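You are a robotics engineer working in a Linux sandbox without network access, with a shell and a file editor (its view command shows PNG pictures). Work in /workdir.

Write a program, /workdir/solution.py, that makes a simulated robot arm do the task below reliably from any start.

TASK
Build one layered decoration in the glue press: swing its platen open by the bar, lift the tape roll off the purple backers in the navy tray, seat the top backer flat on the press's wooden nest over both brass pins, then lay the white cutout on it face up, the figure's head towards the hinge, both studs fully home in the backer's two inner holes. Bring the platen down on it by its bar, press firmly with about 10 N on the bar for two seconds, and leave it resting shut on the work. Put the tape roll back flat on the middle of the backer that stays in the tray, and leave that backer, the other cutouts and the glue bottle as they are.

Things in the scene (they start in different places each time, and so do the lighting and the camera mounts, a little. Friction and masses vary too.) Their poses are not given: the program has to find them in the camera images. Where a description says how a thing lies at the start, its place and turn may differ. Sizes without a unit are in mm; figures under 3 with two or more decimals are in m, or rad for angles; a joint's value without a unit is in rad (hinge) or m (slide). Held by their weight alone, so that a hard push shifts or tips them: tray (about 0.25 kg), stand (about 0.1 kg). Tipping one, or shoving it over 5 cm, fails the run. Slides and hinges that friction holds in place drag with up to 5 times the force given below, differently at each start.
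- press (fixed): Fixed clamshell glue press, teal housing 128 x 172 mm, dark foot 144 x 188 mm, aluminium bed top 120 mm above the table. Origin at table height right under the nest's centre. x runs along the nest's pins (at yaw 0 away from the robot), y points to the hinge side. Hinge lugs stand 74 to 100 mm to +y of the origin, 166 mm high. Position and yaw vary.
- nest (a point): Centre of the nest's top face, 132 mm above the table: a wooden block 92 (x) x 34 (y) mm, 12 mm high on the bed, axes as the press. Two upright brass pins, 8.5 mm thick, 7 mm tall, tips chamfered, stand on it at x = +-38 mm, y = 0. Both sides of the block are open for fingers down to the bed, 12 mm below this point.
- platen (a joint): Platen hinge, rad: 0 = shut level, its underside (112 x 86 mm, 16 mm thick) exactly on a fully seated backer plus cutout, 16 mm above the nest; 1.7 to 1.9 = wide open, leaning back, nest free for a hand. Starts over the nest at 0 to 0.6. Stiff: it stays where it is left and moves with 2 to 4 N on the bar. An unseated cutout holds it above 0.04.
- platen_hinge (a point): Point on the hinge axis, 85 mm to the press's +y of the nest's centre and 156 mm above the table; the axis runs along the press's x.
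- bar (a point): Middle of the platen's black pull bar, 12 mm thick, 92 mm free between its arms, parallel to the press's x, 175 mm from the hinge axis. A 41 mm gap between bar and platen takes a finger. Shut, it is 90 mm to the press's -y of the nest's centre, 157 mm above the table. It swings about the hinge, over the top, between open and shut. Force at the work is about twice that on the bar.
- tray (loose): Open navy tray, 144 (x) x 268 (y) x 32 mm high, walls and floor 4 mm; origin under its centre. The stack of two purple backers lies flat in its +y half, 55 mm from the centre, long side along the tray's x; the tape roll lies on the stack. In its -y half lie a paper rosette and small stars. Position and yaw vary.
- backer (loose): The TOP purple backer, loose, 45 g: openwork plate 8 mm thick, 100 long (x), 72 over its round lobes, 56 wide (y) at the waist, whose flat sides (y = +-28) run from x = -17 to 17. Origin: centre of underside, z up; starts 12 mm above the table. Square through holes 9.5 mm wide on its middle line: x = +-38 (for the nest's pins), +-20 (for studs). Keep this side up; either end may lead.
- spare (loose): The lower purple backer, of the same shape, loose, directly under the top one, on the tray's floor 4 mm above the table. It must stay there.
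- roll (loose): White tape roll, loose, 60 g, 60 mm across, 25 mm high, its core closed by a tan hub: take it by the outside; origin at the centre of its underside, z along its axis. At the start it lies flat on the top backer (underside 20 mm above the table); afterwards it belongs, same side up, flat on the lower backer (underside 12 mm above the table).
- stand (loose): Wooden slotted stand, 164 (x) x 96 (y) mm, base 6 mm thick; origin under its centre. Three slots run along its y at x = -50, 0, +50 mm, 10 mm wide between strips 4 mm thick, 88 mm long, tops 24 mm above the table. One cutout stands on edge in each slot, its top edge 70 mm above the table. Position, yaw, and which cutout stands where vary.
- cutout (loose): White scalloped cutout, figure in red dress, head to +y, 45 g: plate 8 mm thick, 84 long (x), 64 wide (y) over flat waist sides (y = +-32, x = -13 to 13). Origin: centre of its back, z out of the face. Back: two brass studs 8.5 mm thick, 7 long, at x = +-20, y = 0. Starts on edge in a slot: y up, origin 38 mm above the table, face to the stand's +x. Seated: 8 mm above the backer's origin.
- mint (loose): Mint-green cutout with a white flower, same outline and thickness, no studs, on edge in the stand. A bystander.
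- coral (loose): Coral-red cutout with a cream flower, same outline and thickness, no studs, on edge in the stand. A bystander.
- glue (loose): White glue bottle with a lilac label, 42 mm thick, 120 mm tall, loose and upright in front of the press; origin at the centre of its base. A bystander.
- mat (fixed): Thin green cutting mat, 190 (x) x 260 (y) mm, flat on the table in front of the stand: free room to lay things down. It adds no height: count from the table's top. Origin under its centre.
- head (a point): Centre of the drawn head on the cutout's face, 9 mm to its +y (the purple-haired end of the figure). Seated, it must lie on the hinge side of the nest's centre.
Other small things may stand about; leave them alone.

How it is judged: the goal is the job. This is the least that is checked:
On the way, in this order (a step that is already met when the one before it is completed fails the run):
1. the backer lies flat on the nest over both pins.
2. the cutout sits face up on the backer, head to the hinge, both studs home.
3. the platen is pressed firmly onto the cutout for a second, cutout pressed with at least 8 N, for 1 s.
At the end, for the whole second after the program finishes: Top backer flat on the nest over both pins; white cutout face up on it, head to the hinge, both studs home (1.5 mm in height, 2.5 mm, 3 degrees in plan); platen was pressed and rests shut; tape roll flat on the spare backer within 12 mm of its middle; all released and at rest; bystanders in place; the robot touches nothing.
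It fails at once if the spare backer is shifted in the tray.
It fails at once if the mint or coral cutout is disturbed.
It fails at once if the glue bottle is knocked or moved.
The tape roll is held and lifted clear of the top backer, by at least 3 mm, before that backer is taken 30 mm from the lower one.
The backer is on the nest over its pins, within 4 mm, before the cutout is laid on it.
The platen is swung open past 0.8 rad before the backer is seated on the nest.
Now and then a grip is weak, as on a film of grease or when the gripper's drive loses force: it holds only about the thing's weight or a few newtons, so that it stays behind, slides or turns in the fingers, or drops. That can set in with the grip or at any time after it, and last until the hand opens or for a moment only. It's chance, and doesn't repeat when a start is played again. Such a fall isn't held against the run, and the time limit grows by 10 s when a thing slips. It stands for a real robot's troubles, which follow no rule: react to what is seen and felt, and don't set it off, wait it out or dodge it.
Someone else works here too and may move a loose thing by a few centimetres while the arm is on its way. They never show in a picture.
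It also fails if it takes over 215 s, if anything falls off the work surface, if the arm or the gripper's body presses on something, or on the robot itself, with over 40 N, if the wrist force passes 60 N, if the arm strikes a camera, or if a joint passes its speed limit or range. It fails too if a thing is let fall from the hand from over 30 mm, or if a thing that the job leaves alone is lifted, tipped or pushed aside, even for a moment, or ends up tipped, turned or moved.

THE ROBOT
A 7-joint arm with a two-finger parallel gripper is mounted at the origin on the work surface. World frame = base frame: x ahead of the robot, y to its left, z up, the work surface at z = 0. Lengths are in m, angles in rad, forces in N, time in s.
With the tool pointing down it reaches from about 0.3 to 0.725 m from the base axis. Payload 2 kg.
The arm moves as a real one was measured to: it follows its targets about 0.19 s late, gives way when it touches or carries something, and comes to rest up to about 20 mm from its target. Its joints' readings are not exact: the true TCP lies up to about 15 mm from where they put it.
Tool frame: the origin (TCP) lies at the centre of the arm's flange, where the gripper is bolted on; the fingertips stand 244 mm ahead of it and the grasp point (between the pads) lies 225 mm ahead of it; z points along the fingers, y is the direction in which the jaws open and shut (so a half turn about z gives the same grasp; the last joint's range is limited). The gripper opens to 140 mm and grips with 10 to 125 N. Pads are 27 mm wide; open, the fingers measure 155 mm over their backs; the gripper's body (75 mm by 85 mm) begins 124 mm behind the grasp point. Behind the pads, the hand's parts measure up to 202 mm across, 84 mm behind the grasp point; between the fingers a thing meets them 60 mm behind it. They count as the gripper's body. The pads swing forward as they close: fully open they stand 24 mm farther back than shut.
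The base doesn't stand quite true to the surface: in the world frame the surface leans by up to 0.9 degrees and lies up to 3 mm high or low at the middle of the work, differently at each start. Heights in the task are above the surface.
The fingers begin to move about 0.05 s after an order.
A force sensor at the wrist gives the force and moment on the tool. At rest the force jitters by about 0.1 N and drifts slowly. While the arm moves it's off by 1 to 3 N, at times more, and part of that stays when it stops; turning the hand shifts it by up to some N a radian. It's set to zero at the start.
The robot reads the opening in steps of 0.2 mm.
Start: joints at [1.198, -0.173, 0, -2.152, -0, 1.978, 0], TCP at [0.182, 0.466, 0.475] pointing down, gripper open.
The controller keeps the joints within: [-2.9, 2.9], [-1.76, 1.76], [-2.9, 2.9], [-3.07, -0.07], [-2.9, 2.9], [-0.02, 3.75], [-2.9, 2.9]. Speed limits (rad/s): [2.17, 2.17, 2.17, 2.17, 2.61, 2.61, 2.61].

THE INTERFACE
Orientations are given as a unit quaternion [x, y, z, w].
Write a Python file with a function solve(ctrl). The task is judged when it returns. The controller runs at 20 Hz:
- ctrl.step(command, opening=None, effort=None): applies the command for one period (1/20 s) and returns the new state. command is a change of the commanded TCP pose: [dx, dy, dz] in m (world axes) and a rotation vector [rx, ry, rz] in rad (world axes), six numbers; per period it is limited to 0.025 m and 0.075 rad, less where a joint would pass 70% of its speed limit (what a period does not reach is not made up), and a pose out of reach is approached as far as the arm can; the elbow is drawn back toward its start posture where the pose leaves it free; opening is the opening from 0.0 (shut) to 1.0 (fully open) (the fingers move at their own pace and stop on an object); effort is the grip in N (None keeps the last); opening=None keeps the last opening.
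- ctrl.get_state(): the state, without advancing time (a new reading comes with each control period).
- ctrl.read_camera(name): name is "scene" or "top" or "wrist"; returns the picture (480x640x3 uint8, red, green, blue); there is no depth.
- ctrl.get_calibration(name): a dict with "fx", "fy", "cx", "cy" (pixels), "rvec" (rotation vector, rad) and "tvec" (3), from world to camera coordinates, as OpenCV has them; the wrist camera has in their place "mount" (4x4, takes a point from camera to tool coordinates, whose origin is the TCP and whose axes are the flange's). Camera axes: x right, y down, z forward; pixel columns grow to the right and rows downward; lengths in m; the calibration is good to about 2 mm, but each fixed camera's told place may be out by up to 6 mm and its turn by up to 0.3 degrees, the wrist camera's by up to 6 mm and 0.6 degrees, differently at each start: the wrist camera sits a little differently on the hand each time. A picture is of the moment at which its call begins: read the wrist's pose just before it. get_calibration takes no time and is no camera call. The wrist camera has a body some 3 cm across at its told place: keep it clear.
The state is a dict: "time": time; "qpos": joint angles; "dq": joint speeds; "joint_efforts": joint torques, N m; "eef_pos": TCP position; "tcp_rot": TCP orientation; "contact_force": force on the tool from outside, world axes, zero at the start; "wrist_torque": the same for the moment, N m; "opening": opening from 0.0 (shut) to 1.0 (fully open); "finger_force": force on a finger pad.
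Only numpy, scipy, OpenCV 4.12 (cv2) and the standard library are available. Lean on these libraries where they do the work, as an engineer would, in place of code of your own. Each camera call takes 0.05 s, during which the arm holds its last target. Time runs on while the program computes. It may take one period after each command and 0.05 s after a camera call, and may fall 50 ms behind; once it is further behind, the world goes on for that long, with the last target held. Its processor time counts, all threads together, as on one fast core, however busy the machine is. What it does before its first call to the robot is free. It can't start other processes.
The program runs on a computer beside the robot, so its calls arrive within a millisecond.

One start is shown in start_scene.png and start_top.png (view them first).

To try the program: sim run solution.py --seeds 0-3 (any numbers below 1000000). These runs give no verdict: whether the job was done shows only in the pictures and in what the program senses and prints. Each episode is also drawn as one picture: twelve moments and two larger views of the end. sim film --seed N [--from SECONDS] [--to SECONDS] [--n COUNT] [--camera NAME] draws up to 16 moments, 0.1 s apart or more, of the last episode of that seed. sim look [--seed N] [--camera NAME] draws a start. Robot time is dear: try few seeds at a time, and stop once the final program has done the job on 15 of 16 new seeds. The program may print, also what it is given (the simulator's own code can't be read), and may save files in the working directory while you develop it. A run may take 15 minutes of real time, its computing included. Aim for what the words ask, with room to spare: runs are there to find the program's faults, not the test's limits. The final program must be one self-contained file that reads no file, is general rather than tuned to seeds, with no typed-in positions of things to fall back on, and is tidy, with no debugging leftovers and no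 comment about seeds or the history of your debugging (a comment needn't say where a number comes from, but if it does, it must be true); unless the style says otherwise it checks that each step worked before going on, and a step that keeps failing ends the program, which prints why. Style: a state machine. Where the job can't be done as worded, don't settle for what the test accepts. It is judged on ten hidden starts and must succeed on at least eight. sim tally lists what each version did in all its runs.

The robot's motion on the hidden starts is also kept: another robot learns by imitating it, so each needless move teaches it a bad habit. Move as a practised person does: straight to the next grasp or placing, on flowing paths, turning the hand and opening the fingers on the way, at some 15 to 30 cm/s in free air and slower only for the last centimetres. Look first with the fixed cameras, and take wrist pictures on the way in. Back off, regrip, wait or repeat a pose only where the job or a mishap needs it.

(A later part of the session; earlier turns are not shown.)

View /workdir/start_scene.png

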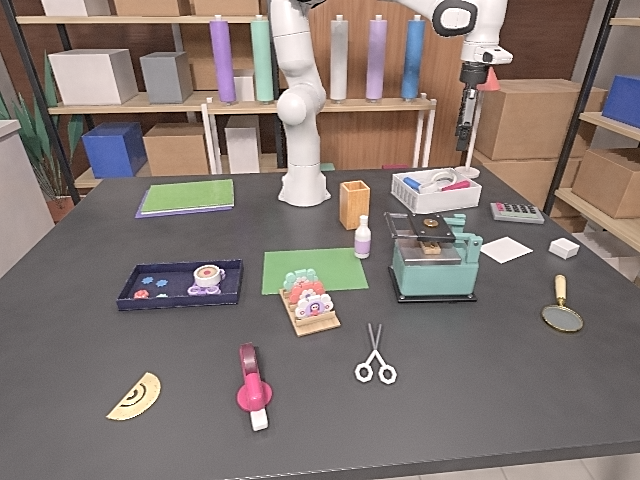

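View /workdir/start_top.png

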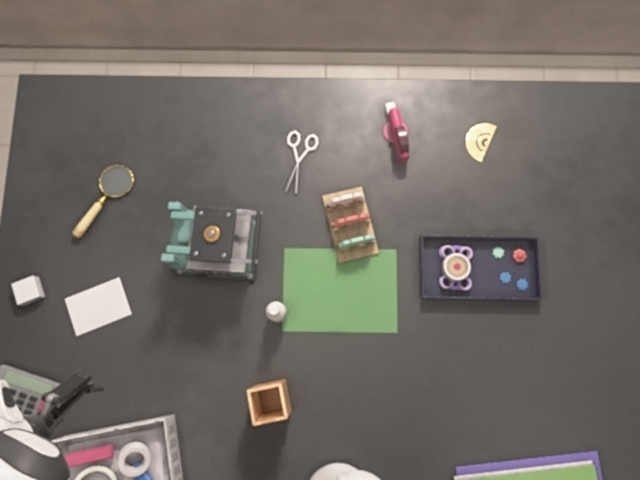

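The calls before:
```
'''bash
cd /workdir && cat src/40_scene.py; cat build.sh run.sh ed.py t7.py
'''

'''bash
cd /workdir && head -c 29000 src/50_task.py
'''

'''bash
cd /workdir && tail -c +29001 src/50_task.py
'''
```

```text
# ---------------------------------------------------------------- what is where

class Mishap(Exception):
    """A step did not work."""


class DeadEnd(Mishap):
    """A step did not work, and trying again will not help."""


# yaws: how it may have turned; body: points that span it; box: its middle, half size and rounding in plan
Thing = namedtuple("Thing", "patches edges yaws body box", defaults=[None])
YAWS = np.linspace(-0.6, 0.6, 13)
NO_YAW, SMALL_YAWS = YAWS[6:7], YAWS[3:10]
ALL_YAWS = np.linspace(-math.pi, math.pi, 36, endpoint=False)
THINGS = {
    "roll": Thing(ROLL_PATCHES, roll_edges, NO_YAW, np.vstack([ring(31, 0, 10), ring(31, 25, 10)]),
                  ((0, 0, 12.5), (0, 0, 12.5), 31)),
    "backer": Thing(BACKER_PATCHES, backer_edges, SMALL_YAWS, spots((-51, 0, 51), (-37, 0, 37), (0, 8)),
                    ((0, 0, 4), (35, 21, 4), 15)),
    "cutout": Thing(CUTOUT_PATCHES, cutout_edges, YAWS, spots((-43, 0, 43), (-33, 0, 33), (-7, 8)),
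                    ((0, 0, 0.5), (30, 20, 7.5), 12)),
}
STAND = Thing(STAND_PATCHES, stand_edges, SMALL_YAWS, spots((-82, 82), (-48, 48), (0, 70)))
WORK_CENTRE, WORK_REACH = np.array([0.51, 0, 0]), 0.45        # a square that holds all the arm can reach ahead
ON_TABLE = [0.006, 0.006, 1e-4, 1e-4, 1e-4, 0.1]              # uncertainties of a pose: place, then turn
RESTING = [0.005, 0.005, 0.008, 0.008, 0.008, 0.08]
TUMBLED = [0.01, 0.01, 0.015, 0.2, 0.2, 0.15]
KNOWN = [0.004, 0.004, 0.005, 0.006, 0.006, 0.015]


def levelled(frame, height=None):
    return flat_pose(frame[0, 3], frame[1, 3], frame[2, 3] if height is None else height, yaw_of(frame))


def distance(first, second):
    return np.linalg.norm(first[:3, 3] - second[:3, 3])


class Scene:
    """Keeps the poses of things up to date from the cameras."""

    def __init__(self, ctrl, arm):
        self.ctrl, self.arm = ctrl, arm
        self.calibration = {name: ctrl.get_calibration(name) for name in ("top", "wrist")}
        self.at = {}
        self.angle = 0.0                # of the platen
        self.slot = 0.0                 # the white cutout's, along the stand
        self.stand = STAND
        self.held, self.in_hand = None, np.eye(4)
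        self.pad_views, self.camera_error = [], None
        self.aligned = False
        self.stacked = True             # the top backer has not left the spare

    def picture(self, camera):
        """The arm gets no command while a picture is taken, so it is sent a little ahead first."""
        self.arm.tick(lead=PERIOD / 2)
        return self.ctrl.read_camera(camera)

    def top_view(self):
        calibration = self.calibration["top"]
        return View(self.picture("top"), calibration, np.linalg.inv(pose(calibration["tvec"], turn(calibration["rvec"]))))

    def wrist_view(self):
        """Take a wrist picture. The first few also serve to find the camera's place on the hand."""
        image, calibration = self.picture("wrist"), self.calibration["wrist"]
        hand, gap = self.arm.hand, self.arm.gap
        mount = pose((0, 0, -REACH)) @ calibration["mount"]
        if len(self.pad_views) < 7 and gap > 0.065 and not self.held:
            self.pad_views.append(View(image, calibration, mount, np.eye(4), gap))
            self.camera_error = fit_camera_error(self.pad_views, self.camera_error)
        error = pose(self.camera_error[:3], turn(self.camera_error[3:]))
        view = View(image, calibration, hand @ np.linalg.inv(error) @ mount, hand, gap)
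        view.hide(apply(hand, hull) for hull in hand_hulls(gap))
        return view

    def hide_held(self, view):
        if self.held:
            view.hide([apply(view.hand @ self.in_hand, THINGS[self.held].body)])

    # ------------------------------------------------ the fixed camera

    def survey(self):
        self.wrist_view()
        view, at = self.top_view(), self.at

        def find(name, patches, centre, reach, yaws=YAWS, least=0.45):
            frame, score = search(view, patches, centre, reach, yaws)
            note(name, score)
            if score < least:
                raise Mishap(f"the {name} is not to be seen")
            return frame

        stand = find("stand", STAND_PATCHES, WORK_CENTRE, WORK_REACH)
        at["stand"] = best_of(fit_pose(view, stand_edges, stand @ pose(shift * MM * X), ON_TABLE, radii=(3, 2))
                              for shift in SLOTS)[0]
        self.read_slots(view)
        at["mat"] = fit_pose(view, mat_edges, find("mat", MAT_PATCHES, at["stand"][:3, 3], 0.28), ON_TABLE,
                             radii=(4, 2, 2))[0]
        at["roll"] = find("roll", ROLL_PATCHES, WORK_CENTRE + 0.020 * Z, WORK_REACH, NO_YAW)
        at["backer"] = find("backer", BACKER_PATCHES[1:], at["roll"][:3, 3] - 0.008 * Z, 0.018, least=0.3)
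        at["roll"][:3, :3] = at["backer"][:3, :3]
        at["spare"] = levelled(at["backer"], 0.004)
        press = find("press", PRESS_PATCHES, WORK_CENTRE + NEST_HEIGHT * Z, WORK_REACH)
        at["press"], self.angle, _ = fit_shut_press(view, press, np.linspace(0, 0.63, 10), 0.012, 0.16, 0.003, ON_TABLE)
        view.hide([apply(at["press"], spots((-75, 75), (-95, 110), (-132, 40))),
                   apply(at["stand"], STAND.body), apply(at["roll"], THINGS["roll"].body)])
        at["glue"] = find("glue bottle", GLUE_PATCHES, (at["mat"][:3, 3] + at["press"][:3, 3]) * (0.5, 0.5, 0), 0.22,
                          NO_YAW)

    def read_slots(self, view):
        """Tell the cutouts apart by their top edges, from the greenest to the reddest."""
        crests = np.array([spots((x - 1, x + 1), (-27, -21, -9, 0, 9, 21, 27), (68,)) for x in SLOTS])
        colours = sample(view.image, view.project(apply(self.at["stand"], crests))).mean(axis=1)
        mint, white, coral = np.argsort(colours[:, 0] - colours[:, 1])
        self.slot = SLOTS[white] * MM
        self.stand = STAND._replace(patches=[("white", 1, crests[white]), ("teal", 1, crests[mint]),
                                             ("red", 1, crests[coral]), STAND_PATCHES[2]])
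        note("slot", colours[:, 0] - colours[:, 1])

    def glance(self):
        """See whether someone has moved what lies clear of the arm."""
        view = self.top_view()
        for name, thing in (("stand", STAND), ("roll", THINGS["roll"])):
            old = self.at[name]
            new, score = search(view, thing.patches, old[:3, 3], 0.04, yaw_of(old) + thing.yaws)
            if score > 0.7 and distance(old, new) > 0.015:
                self.at[name] = new

    # ------------------------------------------------ the wrist camera

    def align(self, view):
        """Make the arm's frame agree with the table's, by the mat."""
        mat = self.at["mat"]
        guesses = (search(view, MAT_PATCHES, mat[:3, 3], 0.04, yaw_of(mat) + NO_YAW)[0],
                   edge_search(view, mat_edges, mat, 0.036, 0.006, NO_YAW))
        seen, support = best_of(fit_pose(view, mat_edges, guess, [0.02, 0.02, 0.012, 0.02, 0.02, 0.05],
                                         radii=(14, 8, 4, 2, 2)) for guess in guesses)
        note("align", support, twist_between(mat, seen))
        if support > 0.6:
            change = mat @ np.linalg.inv(seen)
            self.arm.reframe(change)
            view.camera, view.hand, self.aligned = change @ view.camera, change @ view.hand, True
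        return self.aligned

    def see_platen(self, spread=0.12):
        """Look at the press while the platen is low."""
        view = self.wrist_view()
        if not self.aligned and not self.align(view):
            return False
        angles = np.unique(np.maximum(self.angle + np.arange(-spread, spread + 0.01, 0.03), 0))
        press, angle, support = fit_shut_press(view, levelled(self.at["press"]), angles, 0.009, 0.0, 0.002, RESTING)
        note("platen", support, press, angle, view=view, edges=shut_press_edges(press, angle, view))
        if support > 0.42:
            self.at["press"], self.angle = press, angle
        return support > 0.42

    def see_bar(self, view, spread):
        """Look for the bar along its arc."""
        angle, score = best_of((angle, bar_score(view, platen_frame(self.at["press"], angle)))
                               for angle in np.arange(max(self.angle - spread, 0), self.angle + spread, 0.008))
        note("bar", score, angle, view=view, edges=[bar_edges(platen_frame(self.at["press"], angle), view)])
        if score > 0.45:
            self.angle = angle
        return score > 0.45

    def see_nest(self, view):
        """Look at the open press."""
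        self.hide_held(view)
        view.hide(apply(self.at[name], THINGS[name].body) for name in ("backer", "cutout")
                  if name in self.at and name != self.held)
        press, support = fit_pose(view, open_press_edges, levelled(self.at["press"]), KNOWN, radii=(8, 5, 2.5, 2))
        note("nest", support, press, view=view, edges=open_press_edges(press, view))
        if support > 0.45:
            self.at["press"] = press
        return support > 0.45

    def see_held(self, view):
        """Measure how the held thing sits in the fingers."""
        edges = THINGS[self.held].edges
        frame, support = fit_pose(view, edges, view.hand @ self.in_hand, [0.003, 0.002, 0.002, 0.01, 0.015, 0.04])
        if support < 0.6:
            guesses = (view.hand @ self.in_hand @ pose(shift * X, turn(pitch * Y))
                       for shift in (-0.005, 0, 0.005) for pitch in (-0.4, -0.15, 0.15, 0.4))
            frame, support = best_of([(frame, support), *(fit_pose(view, edges, guess, TUMBLED) for guess in guesses)])
        note("held", support, np.linalg.inv(view.hand @ pose(rotation=DOWN)) @ frame, view=view, edges=edges(frame, view))
        if support > 0.5:
            self.in_hand = np.linalg.inv(view.hand) @ frame
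        return support > 0.5

    def spot(self, view, thing, frame, sigma=RESTING):
        """A thing's pose, where it is thought to be or within some centimetres of that; or None."""
        points = np.vstack([patch[2] for patch in thing.patches])

        def guesses():
            yield frame
            yaw = yaw_of(frame)
            yield search(view, thing.patches, frame[:3, 3], 0.06, yaw + thing.yaws, turn(-yaw * Z) @ frame[:3, :3])[0]
            yield edge_search(view, thing.edges, frame, 0.051, 0.003, thing.yaws[np.abs(thing.yaws) < 0.25])

        tried = []
        for guess in guesses():
            found, support = fit_pose(view, thing.edges, guess, sigma, radii=(7, 4, 2, 2))
            colours = colour_score(view, thing.patches, apply(found, points)[None])[0]
            note("fit", support, colours)
            tried.append((found, support + 0.5 * min(colours, 0)))
            if tried[-1][1] > 0.72:
                break
        found, merit = best_of(tried)
        note("spot", merit, found, view=view, edges=thing.edges(found, view))
        return found if merit > 0.58 else None

    def see(self, name, view=None):
        """Look at a thing that lies about where it was left."""
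        view = view or self.wrist_view()
        self.hide_held(view)
        thing, frame = THINGS.get(name, THINGS["backer"]), self.at[name]
        askew = frame[2, 2] < math.cos(0.06)
        found = self.spot(view, thing, frame if askew else levelled(frame), TUMBLED if askew else RESTING)
        if found is not None:
            self.at[name] = found
            if name == "backer" and self.stacked:
                self.at["spare"] = levelled(found) @ pose(-0.008 * Z)
        return found is not None

    def see_roll(self):
        """Look at the roll, and at what shows of the backers if it lies on them."""
        view, at = self.wrist_view(), self.at
        if not self.see("roll", view):
            return False
        view.hide([apply(at["roll"], THINGS["roll"].body)])
        if self.stacked and distance(at["roll"], at["backer"]) < 0.07 and self.see("backer", view):
            if distance(at["roll"], at["backer"]) < 0.03:
                sight = at["roll"][:3, 3] + 0.025 * Z - view.camera[:3, 3]
                place = at["roll"][:3, 3] + sight * (at["backer"][2, 3] + 0.008 - at["roll"][2, 3]) / sight[2]
                at["roll"] = flat_pose(*place, yaw_of(at["backer"]))
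        return True

    def see_standing_cutout(self):
        view = self.wrist_view()
        stand = self.spot(view, self.stand, levelled(self.at["stand"]))
        if stand is None:
            return False
        self.at["stand"] = stand
        frame, support = fit_pose(view, standing_cutout_edges, stand @ pose((self.slot - 0.004, 0, 0.038), IN_SLOT),
                                  [0.004, 0.001, 0.001, 0.03, 0.01, 0.015], radii=(7, 4, 2, 2))
        note("standing", support, np.linalg.inv(stand) @ frame @ pose(rotation=IN_SLOT.T), view=view, edges=standing_cutout_edges(frame, view))
        self.at["cutout"] = frame
        return support > 0.5

    def see_seated(self, name, height):
        """Whether the backer or the cutout lies flat in its place, this far above the nest."""
        place, left = self.at["press"] @ pose(height * Z), self.at[name]
        frame, support = fit_pose(self.wrist_view(), THINGS[name].edges, left, [0.003, 0.003, 0.004, 0.05, 0.05, 0.04])
        self.at[name], offset = frame, np.linalg.inv(place) @ frame
        note("seated", support, offset, frame[2, 3] - left[2, 3])
        return (support > 0.5 and np.hypot(*offset[:2, 3]) < 0.003 and offset[2, 2] > math.cos(0.07)
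                and frame[2, 3] < max(place[2, 3], left[2, 3]) + 0.0035)

    def look_for(self, name, view, centre, reach):
        """Search for a dropped thing, on the table and on the press."""
        thing, from_wrist = THINGS[name], view.hand is not None
        yaws = {"roll": NO_YAW, "backer": ALL_YAWS[9:27], "cutout": ALL_YAWS}[name]
        heights = self.at["mat"][2, 3] + 0.008, self.at["press"][2, 3] + 0.004
        found = [search(view, thing.patches, np.r_[centre[:2], height], reach, yaws) for height in heights]
        if name == "backer":
            rest = view.without(apply(self.at["spare"], thing.body))
            found.append(search(rest, thing.patches, np.r_[centre[:2], heights[0]], reach, yaws))
        if from_wrist:
            found = [fit_pose(view, thing.edges, frame, TUMBLED, radii=(8, 6, 4, 3, 2, 2)) for frame, _ in found]
        if name == "backer":
            found = [(frame, score * (distance(frame, self.at["spare"]) > (0.005 if from_wrist else 0.02)))
                     for frame, score in found]
        frame, score = best_of(found)
        note("look_for", score, frame, view=view, edges=thing.edges(frame, view))
        seen = score > (0.55 if from_wrist else 0.4)
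        if seen:
            self.at[name] = frame
        return seen

    # ------------------------------------------------ room to move

    def clearances(self, hands, gaps, carrying=None):
        """Distance from the hand, at each of these poses and openings, to each of the things around."""
        at, press = self.at, self.at["press"]
        boxes = [       # frame, middle, half size, rounding in plan
            (press, (0, 14, -58), (72, 94, 74), 0), (press, (0, 87, 17), (66, 13, 17), 0),
            (platen_frame(press, self.angle), (0, -90, 3), (58, 92, 14), 0),
            (at["stand"], (0, 0, 6), (82, 48, 12), 0), (at["stand"], (0, 0, 35), (58, 46, 35), 0),
            (at["spare"], (0, -55, 12), (72, 134, 16), 0),
            (at["glue"], (0, 0, 45), (0, 0, 45), 25), (at["glue"], (0, 0, 60), (0, 0, 60), 17)]
        boxes += [(at[name], *thing.box) for name, thing in THINGS.items() if name in at and name != self.held]
        if carrying is None and self.held:
            carrying = apply(self.in_hand, THINGS[self.held].body)
        balls = hand_balls(np.broadcast_to(gaps, len(hands)), carrying)
        centres = balls[..., :3] @ hands[:, :3, :3].swapaxes(1, 2) + hands[:, None, :3, 3]
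        frames, middles, halves, roundings = (np.array(column) for column in zip(*boxes))
        local = (centres.reshape(-1, 3) - frames[:, None, :3, 3]) @ frames[:, :3, :3]
        beyond = np.maximum(np.abs(local - middles[:, None] * MM) - halves[:, None] * MM, 0)
        beside = np.maximum(np.hypot(beyond[..., 0], beyond[..., 1]) - roundings[:, None] * MM, 0)
        return (np.hypot(beside, beyond[..., 2]).reshape(len(boxes), len(hands), -1) - balls[..., 3]).min(axis=2)


cd /workdir; cat src/*.py $HOOK note.txt rec.txt > dbg.py; cat src/*.py | grep -v '^ *note(' > solution.py
cd /workdir; sh build.sh; sim run dbg.py --seeds $1 > last.txt 2>&1
python3 - <<'P'
import re,os
t=open('last.txt').read()
for s,k in re.findall(r'seed (\d+): .*?KEY (\w+)',t,re.S):
    for a,e in (('run','pkl'),('notes','pkl'),('log','txt')):
        if os.path.exists(f'data/{a}_{k}.{e}'): os.replace(f'data/{a}_{k}.{e}',f'data/{a}{s}.{e}')
print('\n'.join(l for l in t.split('\n') if 'KEY' not in l and 'printed' not in l))
P
import glob
def rep(a,b,n=1):
    fs=[f for f in glob.glob('/workdir/src/*.py') if a in open(f).read()]
    assert len(fs)==1,(len(fs),a)
    s=open(fs[0]).read(); assert n==0 or s.count(a)==n,(s.count(a),a); open(fs[0],'w').write(s.replace(a,b))
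def between(a,b,new):
    fs=[f for f in glob.glob('/workdir/src/*.py') if a in open(f).read()]
    assert len(fs)==1,(len(fs),a)
    s=open(fs[0]).read(); assert s.count(a)==1,a; i=s.index(a); j=s.index(b,i); open(fs[0],'w').write(s[:i]+new+s[j:])
from lib import *
import re,time,sys,multiprocessing as mp
def P(line):
    m=re.search(r'\[(\S+) (\S+) (\S+) \| (\S+) (\S+) (\S+)\]',line);x=list(map(float,m.groups()));return pose(np.array(x[:3])/1000,Rotation.from_euler('xyz',x[3:]).as_matrix())
def one(s):
    CLOCK[0]=type('a',(),{'get_state':lambda s:{'time':0}})()
    log,pics=pickle.load(open(f'data/run{s}.pkl','rb'));top=[p for p in pics if p['cam']=='top'][0]
    class C:
        def get_calibration(s,n): return top['cal']
    sc=Scene(C(),None);sc.wrist_view=lambda:0;sc.picture=lambda n:top['img'];n0=len(LINES);sc.survey();out=[' '.join(l.split()[2] for l in LINES[n0:] if 'slot' not in l)]
    V=runviews(s);M=log[-1]['mounting'];v=V[sorted(V)[1]];v.camera=np.linalg.inv(M)@v.camera
    sc.arm=type('a',(),{'reframe':lambda s,c:0})();t0=time.time();sc.align(v);out.append(LINES[-1][7:]+' %.3f'%(time.time()-t0))
    rng=np.random.default_rng(s);state=None;R={};last=None
    for l in open(f'data/log{s}.txt'):
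        w=l.split()
        if w[1]=='STATE': state=w[2]
        if w[1]=='held': held=P(l)
        if w[1]=='spot' and float(w[2])>.6:
            t=float(w[0]);v=V[min(V,key=lambda x:abs(x-t+.06))];f=P(l);second=last is v;last=v
            k={'take_roll':'under' if second else 'roll','take_backer':'backer','draw_cutout':'stand','take_cutout':'cutout','return_roll':'spare' if v.gap<.065 else None}.get(state)
            if k=='roll': roll=f
            if k is None: continue
            if k=='under': v.hide([apply(roll,THINGS['roll'].body)])
            if k=='spare': v.hide([apply(v.hand@pose(rotation=DOWN)@held,THINGS['roll'].body)])
            th=sc.stand if k=='stand' else THINGS.get(k,THINGS['backer']);a=rng.uniform(0,7)
            g=pose(rng.uniform(.015,.045)*np.array([np.cos(a),np.sin(a),0]))@f@flat_pose(0,0,0,rng.uniform(-.2,.2));n0=len(LINES);t0=time.time()
            r=sc.spot(v,th,g);n=len(LINES)-n0-1
            R.setdefault(k,'');R[k]+='-' if r is None else str(n) if np.linalg.norm((r-f)[:2,3])<.004 else 'X'
    return f'{s} {out} {R}'
if __name__=='__main__':
    for o in mp.Pool(4).imap(one,range(6,22)): print(o)
```

```text
# ---------------------------------------------------------------- the job

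OPEN_ANGLE = 1.78
BAR_DEPTH = 0.020                   # in the fingers: the bar rolls along the pads as the platen swings
PRESS_FORCE, PRESS_TIME = 10.0, 2.0
FREE_DRAG = 2.0                     # of a hinge that runs freely, at the bar
LEAN = 0.4                          # of the hand, when it lays the cutout down
ENDS_WIDTH = 0.083
ENDS_GRASP = pose((0, tip_ahead(ENDS_WIDTH) - 0.005, 0.008), IN_SLOT.T @ DOWN)      # the hand, in the cutout's frame
MOST_FAILURES = 4


def grasp_from_above(frame, tips, width):
    """The hand's pose with its fingertips this far above a thing's underside."""
    return frame @ pose((0, 0, tips + tip_ahead(width)), DOWN)


def backed_off(hand, length):
    return hand @ pose((0, 0, -length))


def stroke_time(length, angle=0.0):
    return max(0.45 + length / 0.275, 0.45 + angle / 1.1)


Arch = namedtuple("Arch", "cost total rise rising delay fall falling")


def possible_arches(climb, crossing):
    """Ways to blend a rise and a fall with a level move that takes this long, the best first."""
    arches = []
    for extra, delay, lag, leisure in product((0, 0.025, 0.05, 0.08, 0.12, 0.18), (0, 0.2, 0.4, 0.65, 0.95),
                                              (0, 0.3, 0.6, 1.0), (1, 0.7, 0)):
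        rise, fall = max(climb, 0) + extra, max(-climb, 0) + extra
        rising = max(stroke_time(rise), leisure * (crossing + delay) * rise / (rise + fall + 1e-9))
        falling = max(stroke_time(fall), leisure * (crossing + lag) * fall / (rise + fall + 1e-9))
        total = max(delay + crossing + lag, rising, falling)
        arches.append(Arch(total + 4 * extra - 0.01 * leisure, total, rise, rising, delay, fall, falling))
    return sorted(arches)


def lay_down_pose(spot, tilt):
    """The hand that holds the cutout by its ends, tilted this much on its foot, so that it will come to lie at spot."""
    radius, corner = math.hypot(0.032, 0.004), math.atan2(0.004, 0.032)
    foot = -radius * math.cos(STUD_TILT + corner)
    middle = apply(spot, (0, foot + radius * math.cos(tilt + corner), radius * math.sin(tilt + corner)))
    return pose(middle, spot[:3, :3] @ turn((math.pi / 2 - LEAN, 0, 0))) @ pose(-0.004 * Z) @ ENDS_GRASP


class Job:
    """The state machine. Each state does one step, checks it and returns the next state."""

    def __init__(self, ctrl):
        self.arm = Arm(ctrl)
        self.scene = Scene(ctrl, self.arm)
        self.at = self.scene.at
        self.home = self.arm.hand
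        self.grip_width = None          # of what the fingers should be holding
        self.hinge_drag = FREE_DRAG
        self.lifted = self.layered = self.pressed = False

    def run(self):
        after_mishap = {self.open_platen: self.find_bar, self.press: self.find_bar,
                        self.take_roll: self.find_roll, self.park_roll: self.find_roll, self.return_roll: self.find_roll,
                        self.take_backer: self.find_backer, self.seat_backer: self.find_backer,
                        self.draw_cutout: self.find_cutout, self.lay_cutout: self.find_cutout,
                        self.take_cutout: self.find_cutout, self.seat_cutout: self.find_cutout}
        state, failures = self.survey, Counter()
        while state:
            note("STATE", state.__name__)
            try:
                state = state()
            except Mishap as mishap:
                name = state.__name__.replace("_", " ")
                failures[name] += 1
                self.stop()
                print(f"'{name}' failed at {self.arm.time:.1f} s: {mishap}.")
                if failures[name] >= MOST_FAILURES or isinstance(mishap, DeadEnd):
                    print(f"Giving up on '{name}' after {failures[name]} failure(s).")
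                    return
                if not self.scene.held:
                    state = after_mishap.get(state, state)
        print(f"Done in {self.arm.time:.1f} s.")

    # ------------------------------------------------ moving

    def tick(self):
        arm = self.arm
        arm.tick()
        if self.grip_width and abs(arm.gap - self.grip_width) > 0.006:
            self.lose()
            raise Mishap("it slipped from the fingers")
        if np.linalg.norm(list(arm.recent_forces)[-2:], axis=1).min() > 18 + 1.2 * np.linalg.norm(arm.push):
            raise Mishap("the hand met something")

    def wait_until(self, time, stop=lambda: False):
        """Keep moving until then. Returns whether stop() came true first."""
        while self.arm.time < time - 1e-6:
            self.tick()
            if stop():
                return True
        return False

    def stop(self):
        """Come to rest after a mishap, and take the strain off whatever is touched."""
        arm = self.arm
        arm.brake()
        if not self.scene.held:
            self.grip_width = None
            arm.set_opening(arm.opening if arm.opening > 0.03 else max(arm.gap + 0.018, 0.03))
        for _ in range(6):
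            arm.tick()

    def travel(self, target, opening=None):
        """Head for target on the quickest arch that clears everything. Returns the time of arrival."""
        arm, start = self.arm, self.arm.goal
        twist = twist_between(start, target)
        across, angle = twist * (1, 1, 0, 1, 1, 1), np.linalg.norm(twist[3:])
        length = np.linalg.norm(across[:3])
        turns = np.array([moved(start, across * share) for share in np.linspace(0, 1, 41)])
        crossing = max(stroke_time(math.hypot(length, 0.9 * min(abs(twist[2]), length)), angle),
                       0.55 + arm.joint_travel(turns[::5]) / 0.6)
        gaps = (arm.gap, arm.gap) if opening is None else (arm.opening, opening)
        arches = possible_arches(twist[2], crossing)
        times = np.arange(0.06, max(arch.total for arch in arches), 0.12)
        under_way = np.array([twist_between(start, arm.reference(arm.time + time))[:3] for time in times])
        ends = np.maximum(self.scene.clearances(np.array([start, target]), gaps), 0)
        for arch in arches:
            share = ease(times - arch.delay, crossing)
            hands = turns[np.round(share * 40).astype(int)]
            hands[:, :3, 3] = start[:3, 3] + under_way + np.outer(share, across[:3])
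            hands[:, 2, 3] += (arch.rise * ease(times, arch.rising)
                               - arch.fall * ease(times - arch.total + arch.falling, arch.falling))
            # Near either end the hand need not keep farther from a thing than it is at that end.
            gone, left = (part * (length + 0.1 * angle) - 0.003 for part in (share, 1 - share))
            needed = np.minimum(0.025, np.minimum(ends[:, :1] + 0.6 * gone, ends[:, 1:] + 0.6 * left))
            room = self.scene.clearances(hands, np.interp(times, (arch.delay, arch.delay + 0.6 * crossing), gaps))
            if np.all(room > needed, where=np.minimum(gone, left) > 0):
                break
        note("travel", np.round(arch, 2), crossing)
        arm.read()
        arm.shift(arch.rise * Z, arch.rising)
        arm.stroke(moved(arm.goal, across), crossing, arm.time + arch.delay)
        arm.shift(-arch.fall * Z, arch.falling, arm.time + arch.total - arch.falling)
        if opening is not None:
            arm.set_opening(opening, 0.6 * crossing, arch.delay)
        return arm.time + arch.total

    def correct(self, target):
        """Bend the path towards a better target. Returns when that is done, and the size of the change."""
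        twist = twist_between(self.arm.goal, target)
        size = np.linalg.norm(twist[:3]) + 0.05 * np.linalg.norm(twist[3:])
        return self.arm.stroke(target, 0.3 + 2.2 * math.sqrt(size)), size

    def approach(self, look, aim, hover, near, opening=None):
        """Come in to just short of aim(), looking on the way."""
        arrival = self.travel(backed_off(aim(), hover), opening)
        self.wait_until(arrival - 0.5)
        if not look():
            self.wait_until(arrival - 0.2)
            if not look():
                raise Mishap("the target is not where it should be")
        settled, _ = self.correct(backed_off(aim(), hover))
        arrival = self.arm.stroke(backed_off(aim(), near), 0.55 + (hover - near) / 0.15, max(arrival, settled) - 0.5)
        self.wait_until(arrival - 0.42)
        for _ in range(3):
            seen = look()
            settled, size = self.correct(backed_off(aim(), near))
            if seen and size < 0.005:
                return
            self.wait_until(settled)
        raise Mishap("the target cannot be made out from close by")

    def set_down(self, target, doubt=0.003):
        """Lower the hand, slowly within doubt of target, until what it holds is borne. Returns the height left."""
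        arm = self.arm
        arm.zero_force()
        trims = deque([arm.trim], maxlen=4)

        def borne():
            trims.append(arm.trim)
            return arm.force[2] > 2.5

        near = arm.stroke(pose(doubt * Z) @ target, 0.75)
        creep = 0.014 + 2 * doubt
        if not self.wait_until(arm.shift(-creep * Z, 0.55 + creep / 0.02, near - 0.4) + 0.3, borne):
            raise Mishap("nothing was felt underneath")
        arm.restart(arm.hand)
        arm.trim = trims[0]
        note("down", (twist_between(target, arm.hand) * 1000).round(1), arm.force.round(1))
        return arm.hand[2, 3] - target[2, 3]

    def bear_down(self, force, sideways=(0, 0)):
        """One period of pushing down with this force, as the wrist feels it."""
        arm = self.arm
        sinking = -arm.velocity[2]
        push = -arm.push[2] + min(0.2 * (force - arm.force[2]), 0.8) - 40 * max(sinking - 0.015, 0)
        arm.push, arm.floating = np.r_[sideways, -np.clip(push, 2.0, force + 10.0)], True
        self.tick()

    def feel_home(self, target):
        """Push the held plate home. If it stands on the pins, first work it round until it drops over them."""
        arm, start = self.arm, self.arm.time

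        def height():
            return arm.hand[2, 3] - target[2, 3]

        touched = height()
        if touched > 0.0035:
            arm.stroke(pose(touched * Z) @ target, 0.3)
            while height() > touched - 0.003 and arm.time < start + 3.0:
                elapsed = arm.time - start
                self.bear_down(3.0, min(5 * elapsed, 3 + 1.7 * elapsed) * turn(6 * elapsed * Z)[:2, 0])
            note("entered", (twist_between(target, arm.hand) * 1000).round(1))
            if height() > max(touched - 0.003, 0.005):
                raise Mishap("pins and holes do not meet")
            arm.restart(arm.hand)
        arm.yielding, end = True, arm.time + 1.0
        while arm.force[2] < 6.5 and arm.time < end and height() > -0.005:
            self.bear_down(9.0)
        note("home", (twist_between(target, arm.hand) * 1000).round(1), arm.force.round(1))
        arm.relax()

    # ------------------------------------------------ gripping

    def close_in(self, look, aim):
        """Bring the open fingers the last centimetres to aim(), with a last look on the way."""
        arm = self.arm
        arm.zero_force()
        end = arm.stroke(aim(), 0.55 + distance(arm.goal, aim()) / 0.15)

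        def touching():
            return arm.force[2] > 4.5

        def there():
            return touching() or arm.time >= end and np.linalg.norm(arm.error()[:3]) < 0.0012

        if not self.wait_until(end - 0.25, touching) and look():
            settled, size = self.correct(aim())
            if size > 0.008:
                raise Mishap("it has been moved")
            end = settled if size > 0.001 else end
        if not there():
            self.wait_until(end + 1.0, there)
        if distance(arm.hand, aim()) > 0.004:
            raise Mishap("the fingers did not get into place")
        if touching():
            arm.restart(backed_off(arm.hand, 0.0005))

    def grip(self, width, effort):
        arm = self.arm
        arm.zero_force()
        arm.effort, arm.yielding = effort, True
        arm.set_opening(width - 0.008, (arm.opening - width) / 0.1)
        self.wait_until(arm.finger_plan[0][1] + PERIOD)
        arm.set_opening(0.0)
        self.wait_until(arm.time + 0.15)
        arm.yielding = False
        note("grip", round(arm.gap * 1000, 1), arm.state["finger_force"], arm.force.round(1), (arm.error() * 1000).round(1))
        if abs(arm.gap - width) > 0.0045:
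            arm.set_opening(width + 0.02)
            raise Mishap(f"the fingers closed to {arm.gap / MM:.0f} mm")
        self.grip_width = arm.gap

    def take(self, name, look, aim, width, effort, room=0.018, hover=0.07, near=0.028):
        self.approach(look, aim, hover, near, width + room)
        self.close_in(look, aim)
        self.grip(width, effort)
        self.scene.held = name
        self.scene.in_hand = np.linalg.inv(self.arm.hand) @ self.at[name]

    def let_go(self, room=0.018):
        scene = self.scene
        if scene.held:
            self.at[scene.held] = self.arm.hand @ scene.in_hand
        self.arm.set_opening(self.grip_width + room)
        scene.held = self.grip_width = None

    def lose(self):
        """Let go of a thing that has slipped: it has stayed behind, or lies somewhere below the hand."""
        name = self.scene.held
        taken_from = self.at.get(name)
        self.let_go()
        if name:
            if np.linalg.norm(self.at[name][:2, 3] - taken_from[:2, 3]) < 0.02:
                self.at[name] = taken_from
            else:
                self.at[name] = levelled(self.at[name], self.at["mat"][2, 3])

    def release(self, rise=0.05, room=0.018):
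        """Open the fingers and start to rise. Returns once the camera has a clear view of what was left."""
        arm = self.arm
        self.let_go(room)
        self.wait_until(arm.time + 0.2)
        self.wait_until(arm.stroke(backed_off(arm.goal, rise), stroke_time(rise) + 0.15) - 0.42)

    # ------------------------------------------------ the platen

    def bar_grasp(self, angle):
        """The hand leans back as the platen opens, which keeps the open bar well within reach."""
        press = self.at["press"]
        leaning = press[:3, :3] @ turn((0.25 * angle, 0, 0))
        return pose(apply(platen_frame(press, angle), BAR), leaning) @ pose(-BAR_DEPTH * Z, DOWN)

    def hand_angle(self):
        """The platen's angle, judged by where the hand is."""
        bar = apply(np.linalg.inv(self.at["press"]), apply(self.arm.hand, -BAR_DEPTH * Z)) - HINGE
        return math.atan2(bar[2], -bar[1]) - math.atan2(BAR[2], -BAR[1])

    def grasp_bar(self):
        scene = self.scene

        def aim():
            return self.bar_grasp(scene.angle)

        if scene.angle < 0.7:
            self.approach(scene.see_platen, aim, hover=0.09, near=0.04, opening=0.07)
            self.arm.set_opening(0.042, 0.15)
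            self.close_in(scene.see_platen, aim)
        else:
            self.wait_until(self.travel(backed_off(aim(), 0.05), 0.042) - 0.45)
            self.close_in(lambda: False, aim)
        self.grip(0.012, 40.0)

    def swing(self, last):
        """Lead the bar along its arc, pushing as hard as the hinge drags."""
        arm, scene, first = self.arm, self.scene, self.scene.angle
        arm.restart(arm.hand)
        arm.yielding, origin = True, self.bar_grasp(first)

        def curve(share):
            return twist_between(origin, self.bar_grasp(first + share * (last - first)))

        end = arm.stroke(moved(arm.goal, curve(1.0)), 0.9 + abs(last - first) * 1.1, curve=curve)
        push, drags = 0.0, []
        while arm.time < end - 0.1:
            ahead = platen_frame(self.at["press"], scene.angle)[:3, 2] * np.sign(last - first)
            lag = arm.error()[:3] @ ahead
            push = np.clip(push + 0.3 * (0.9 * (-arm.force @ ahead) + 150 * lag - push), 0, 28)
            arm.push = push * ahead
            self.tick()
            scene.angle = max(self.hand_angle(), 0.0)
            if 0.1 < abs(last - scene.angle) < 0.5:
                drags.append(-arm.force @ ahead)
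        if len(drags) >= 8:
            self.hinge_drag = max(self.hinge_drag, np.median(drags))
            note("drag", np.median(drags))

    def leave_bar(self):
        arm = self.arm
        arm.restart(arm.hand)
        for share in (0.7, 0.5, 0.3, 0.0, 0.0):
            arm.push = arm.push * share
            self.tick()
        arm.relax()
        self.release(0.07, room=0.022)

    # ------------------------------------------------ choosing places on the mat

    def places(self, yaws, margin):
        mat, (half_x, half_y) = self.at["mat"], np.multiply(MAT_SIZE, MM) - margin
        points = apply(mat, box_corners(np.linspace(-half_x, half_x, 6), np.linspace(-half_y, half_y, 9), (0,)))
        return np.array([flat_pose(*point, yaw) for point in points for yaw in yaws])

    def cutout_places(self):
        """Places to lay the cutout, and the room at each for laying it and taking it up again."""
        places = self.places((0.0, 0.3, 0.6), 0.04)
        origin = np.eye(4)
        carried = apply(np.linalg.inv(ENDS_GRASP), THINGS["cutout"].body)
        hands = [(lay_down_pose(origin, STUD_TILT), 0.10, carried), (lay_down_pose(origin, math.pi / 2 - LEAN), 0.085, carried),
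                 (grasp_from_above(ON_STUDS, 0.002, 0.064), 0.08, carried[:0])]
        return places, np.min([self.scene.clearances(places @ hand, gap, body) for hand, gap, body in hands], axis=(0, 1))

    def roll_place(self):
        """The hand's pose for parking the roll, which leaves room for the cutout too."""
        hand = self.arm.hand
        places = self.places(yaw_of(hand) + np.array([0, -0.7, 0.7]), 0.02)
        hands = places @ pose(rotation=turn((0, 0, -yaw_of(hand))) @ hand[:3, :3] @ self.scene.in_hand[:3, :3])
        hands = hands @ np.linalg.inv(self.scene.in_hand)
        room = self.scene.clearances(hands, 0.08).min(axis=0)
        others, other_room = self.cutout_places()
        apart = np.linalg.norm(places[:, None, :2, 3] - others[:, :2, 3], axis=2) - 0.09
        room = np.minimum(room, np.minimum(apart, other_room).max(axis=1))
        effort = np.linalg.norm(hands[:, :3, 3] - hand[:3, 3], axis=1) + 0.1 * np.linalg.norm(hands[:, :3, 0] - hand[:3, 0], axis=1)
        best = np.argmax(np.minimum(room, 0.035) - 0.05 * effort)
        note("roll place", hands[best], room[best])
        return hands[best]

    # ------------------------------------------------ states

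    def survey(self):
        self.scene.survey()
        note("survey", self.at["press"], self.scene.angle, self.scene.slot, self.at["glue"])
        return self.open_platen

    def open_platen(self):
        self.grasp_bar()
        self.swing(OPEN_ANGLE)
        note("opened", self.scene.angle)
        self.leave_bar()
        view = self.scene.wrist_view()
        self.scene.see_nest(view)
        if not self.scene.see_bar(view, 0.12) or self.scene.angle < 1.7:
            raise Mishap("the platen is not wide open")
        self.scene.glance()
        return self.take_roll

    def take_roll(self):
        self.take("roll", self.scene.see_roll, lambda: grasp_from_above(self.at["roll"], 0.007, 0.06),
                  0.060, 15.0, room=0.022, hover=0.08, near=0.033)
        self.lifted = True
        return self.return_roll if self.pressed else self.park_roll

    def park_roll(self):
        target = self.roll_place()
        arrival = self.travel(pose(0.03 * Z) @ target)
        self.wait_until(arrival - 0.3)
        if abs(self.set_down(target, doubt=0.006)) > 0.012:
            raise Mishap("the roll did not come down on the mat")
        self.release()
        self.at["mat"] = levelled(self.at["mat"], self.at["roll"][2, 3])
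        if not self.scene.see("roll"):
            raise Mishap("the roll does not lie where it was put")
        return self.take_backer

    def take_backer(self):
        scene = self.scene
        self.take("backer", lambda: scene.see("backer"), lambda: grasp_from_above(self.at["backer"], 0.0027, 0.056),
                  0.056, 18.0)
        scene.stacked = False
        return self.seat_backer

    def seat(self, name, height):
        """Put the held thing into its place this far above the nest, by sight and then by feel."""
        scene = self.scene

        def look():
            view = scene.wrist_view()
            return scene.see_held(view) and scene.see_nest(view)

        def aim():
            return self.at["press"] @ pose(height * Z) @ np.linalg.inv(scene.in_hand)

        self.approach(look, aim, hover=0.05, near=0.013)
        self.wait_until(self.arm.time + 0.3)
        look()
        self.set_down(aim(), doubt=0.005)
        self.feel_home(aim())
        self.release(0.045)
        if not scene.see_seated(name, height):
            raise Mishap(f"the {name} is not seated")

    def seat_backer(self):
        self.seat("backer", 0.0)
        self.scene.glance()
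        return self.draw_cutout

    def draw_cutout(self):
        self.at["cutout"] = self.at["stand"] @ pose((self.scene.slot - 0.004, 0, 0.038), IN_SLOT)
        self.take("cutout", self.scene.see_standing_cutout, lambda: self.at["cutout"] @ ENDS_GRASP,
                  ENDS_WIDTH, 10.0, room=0.022, hover=0.09, near=0.045)
        return self.lay_cutout

    def lay_cutout(self):
        """Stand the cutout on its foot and let it swivel between the pads until its studs rest on the mat."""
        arm = self.arm
        places, room = self.cutout_places()
        effort = np.linalg.norm(places[:, :3, 3] - self.at["press"][:3, 3], axis=1) + 0.3 * places[:, 1, 0]
        best = np.argmax(np.minimum(room, 0.03) - 0.04 * effort)
        place, steep = places[best], math.pi / 2 - LEAN
        note("lay place", place, room[best])
        standing, lying = lay_down_pose(place, steep), lay_down_pose(place, STUD_TILT)
        arrival = self.travel(pose(0.025 * Z) @ standing)
        self.wait_until(arrival - 0.35)
        self.set_down(standing, doubt=0.005)
        end = arm.shift((lying - standing)[:3, 3] * (1, 1, 0), 0.9)
        while arm.time < end + 0.1:
            self.bear_down(5.0)
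        note("laid", (twist_between(lying, arm.hand) * 1000).round(1), arm.force.round(1))
        arm.relax()
        self.release(0.04)
        self.at["cutout"] = place @ ON_STUDS
        return self.take_cutout

    def take_cutout(self):
        self.take("cutout", lambda: self.scene.see("cutout"), lambda: grasp_from_above(self.at["cutout"], 0.0028, 0.064),
                  0.064, 18.0, room=0.014, hover=0.06)
        return self.seat_cutout

    def seat_cutout(self):
        self.seat("cutout", 0.008)
        self.layered = True
        return self.press

    def press(self):
        """Shut the platen, then press; harder by as much as its hinge drags more than a free one."""
        arm, scene = self.arm, self.scene
        self.grasp_bar()
        self.swing(min(scene.angle, 0.06))
        wanted = PRESS_FORCE + self.hinge_drag - FREE_DRAG
        note("closed", scene.angle, self.hinge_drag)
        arm.restart(arm.hand)
        arm.push = arm.push * Z
        since, still, deadline = arm.time, arm.hand, arm.time + 6.0
        while arm.time < since + PRESS_TIME:
            self.bear_down(wanted)
            if arm.force[2] < wanted - 1.5 or distance(arm.hand, still) > 0.003:
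                since, still = arm.time, arm.hand
            if self.hand_angle() < -0.1 or arm.time > deadline:
                raise Mishap("the bar slides in the fingers")
        note("pressed", self.hand_angle(), arm.force.round(1), arm.push)
        self.leave_bar()
        scene.angle = 0.0
        if not scene.see_platen() or scene.angle > 0.04:
            raise Mishap("the platen does not rest shut")
        self.pressed = True
        scene.glance()
        return self.take_roll

    def return_roll(self):
        scene = self.scene

        def aim():
            return flat_pose(*apply(self.at["spare"], 0.008 * Z), yaw_of(self.at["spare"])) @ np.linalg.inv(scene.in_hand)

        def look():
            view = scene.wrist_view()
            return scene.see_held(view) and scene.see("spare", view)

        self.approach(look, aim, hover=0.09, near=0.025)
        if abs(self.set_down(aim())) > 0.007:
            raise Mishap("the roll did not come down on the spare backer")
        self.release(0.09)
        self.wait_until(self.arm.end_time)
        view = scene.wrist_view()
        self.at["roll"] = levelled(self.at["roll"], self.at["spare"][2, 3] + 0.008)
        if not scene.see("roll", view):
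            raise Mishap("the roll does not lie where it was put")
        view.hide([apply(self.at["roll"], THINGS["roll"].body)])
        scene.see("spare", view)
        note("final", np.linalg.inv(self.at["spare"]) @ self.at["roll"])
        if np.linalg.norm(self.at["roll"][:2, 3] - self.at["spare"][:2, 3]) > 0.008:
            raise Mishap("the roll is off the middle")
        return None

    # ------------------------------------------------ states after a mishap

    def find_bar(self):
        self.arm.set_opening(0.07, 0.2, delay=0.5)
        self.wait_until(self.arm.stroke(backed_off(self.arm.hand, 0.07), 0.7) + 0.2)
        if not (self.scene.angle < 0.9 and self.scene.see_platen(0.45) or self.scene.see_bar(self.scene.wrist_view(), 0.6)):
            raise Mishap("the bar is not to be seen")
        return self.press if self.layered else self.open_platen

    def hover_over(self, name):
        x, y, z = self.at[name][:3, 3]
        hand = pose((x, y, max(z + 0.08, 0.12)), DOWN)
        while self.scene.clearances(hand[None], 0.085).min() < 0.012:
            hand = pose(0.02 * Z) @ hand
        self.wait_until(self.travel(hand, 0.085) + 0.1)

    def find(self, name):
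        """Look from above where the thing was lost; failing that, make way for the top camera."""
        scene = self.scene
        if scene.look_for(name, scene.wrist_view(), self.at[name][:3, 3], 0.15):
            return
        self.wait_until(self.travel(self.home, 0.085))
        if scene.look_for(name, scene.top_view(), WORK_CENTRE, WORK_REACH):
            self.hover_over(name)
            if scene.look_for(name, scene.wrist_view(), self.at[name][:3, 3], 0.15):
                return
        raise DeadEnd(f"the {name} is not to be found lying right side up")

    def find_roll(self):
        self.hover_over("roll")
        self.find("roll")
        on_table = self.at["roll"][2, 3] < self.at["spare"][2, 3] and distance(self.at["roll"], self.at["spare"]) > 0.1
        if self.lifted and not self.pressed and on_table and self.cutout_places()[1].max() > 0.015:
            return self.take_backer
        return self.take_roll

    def find_backer(self):
        self.hover_over("backer")
        self.find("backer")
        return self.take_backer

    def find_cutout(self):
        self.hover_over("cutout")
        if abs(self.at["cutout"][2, 2]) < 0.5 and self.scene.see_standing_cutout():
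            return self.draw_cutout
        self.find("cutout")
        return self.take_cutout


def solve(ctrl):
    Job(ctrl).run()
```

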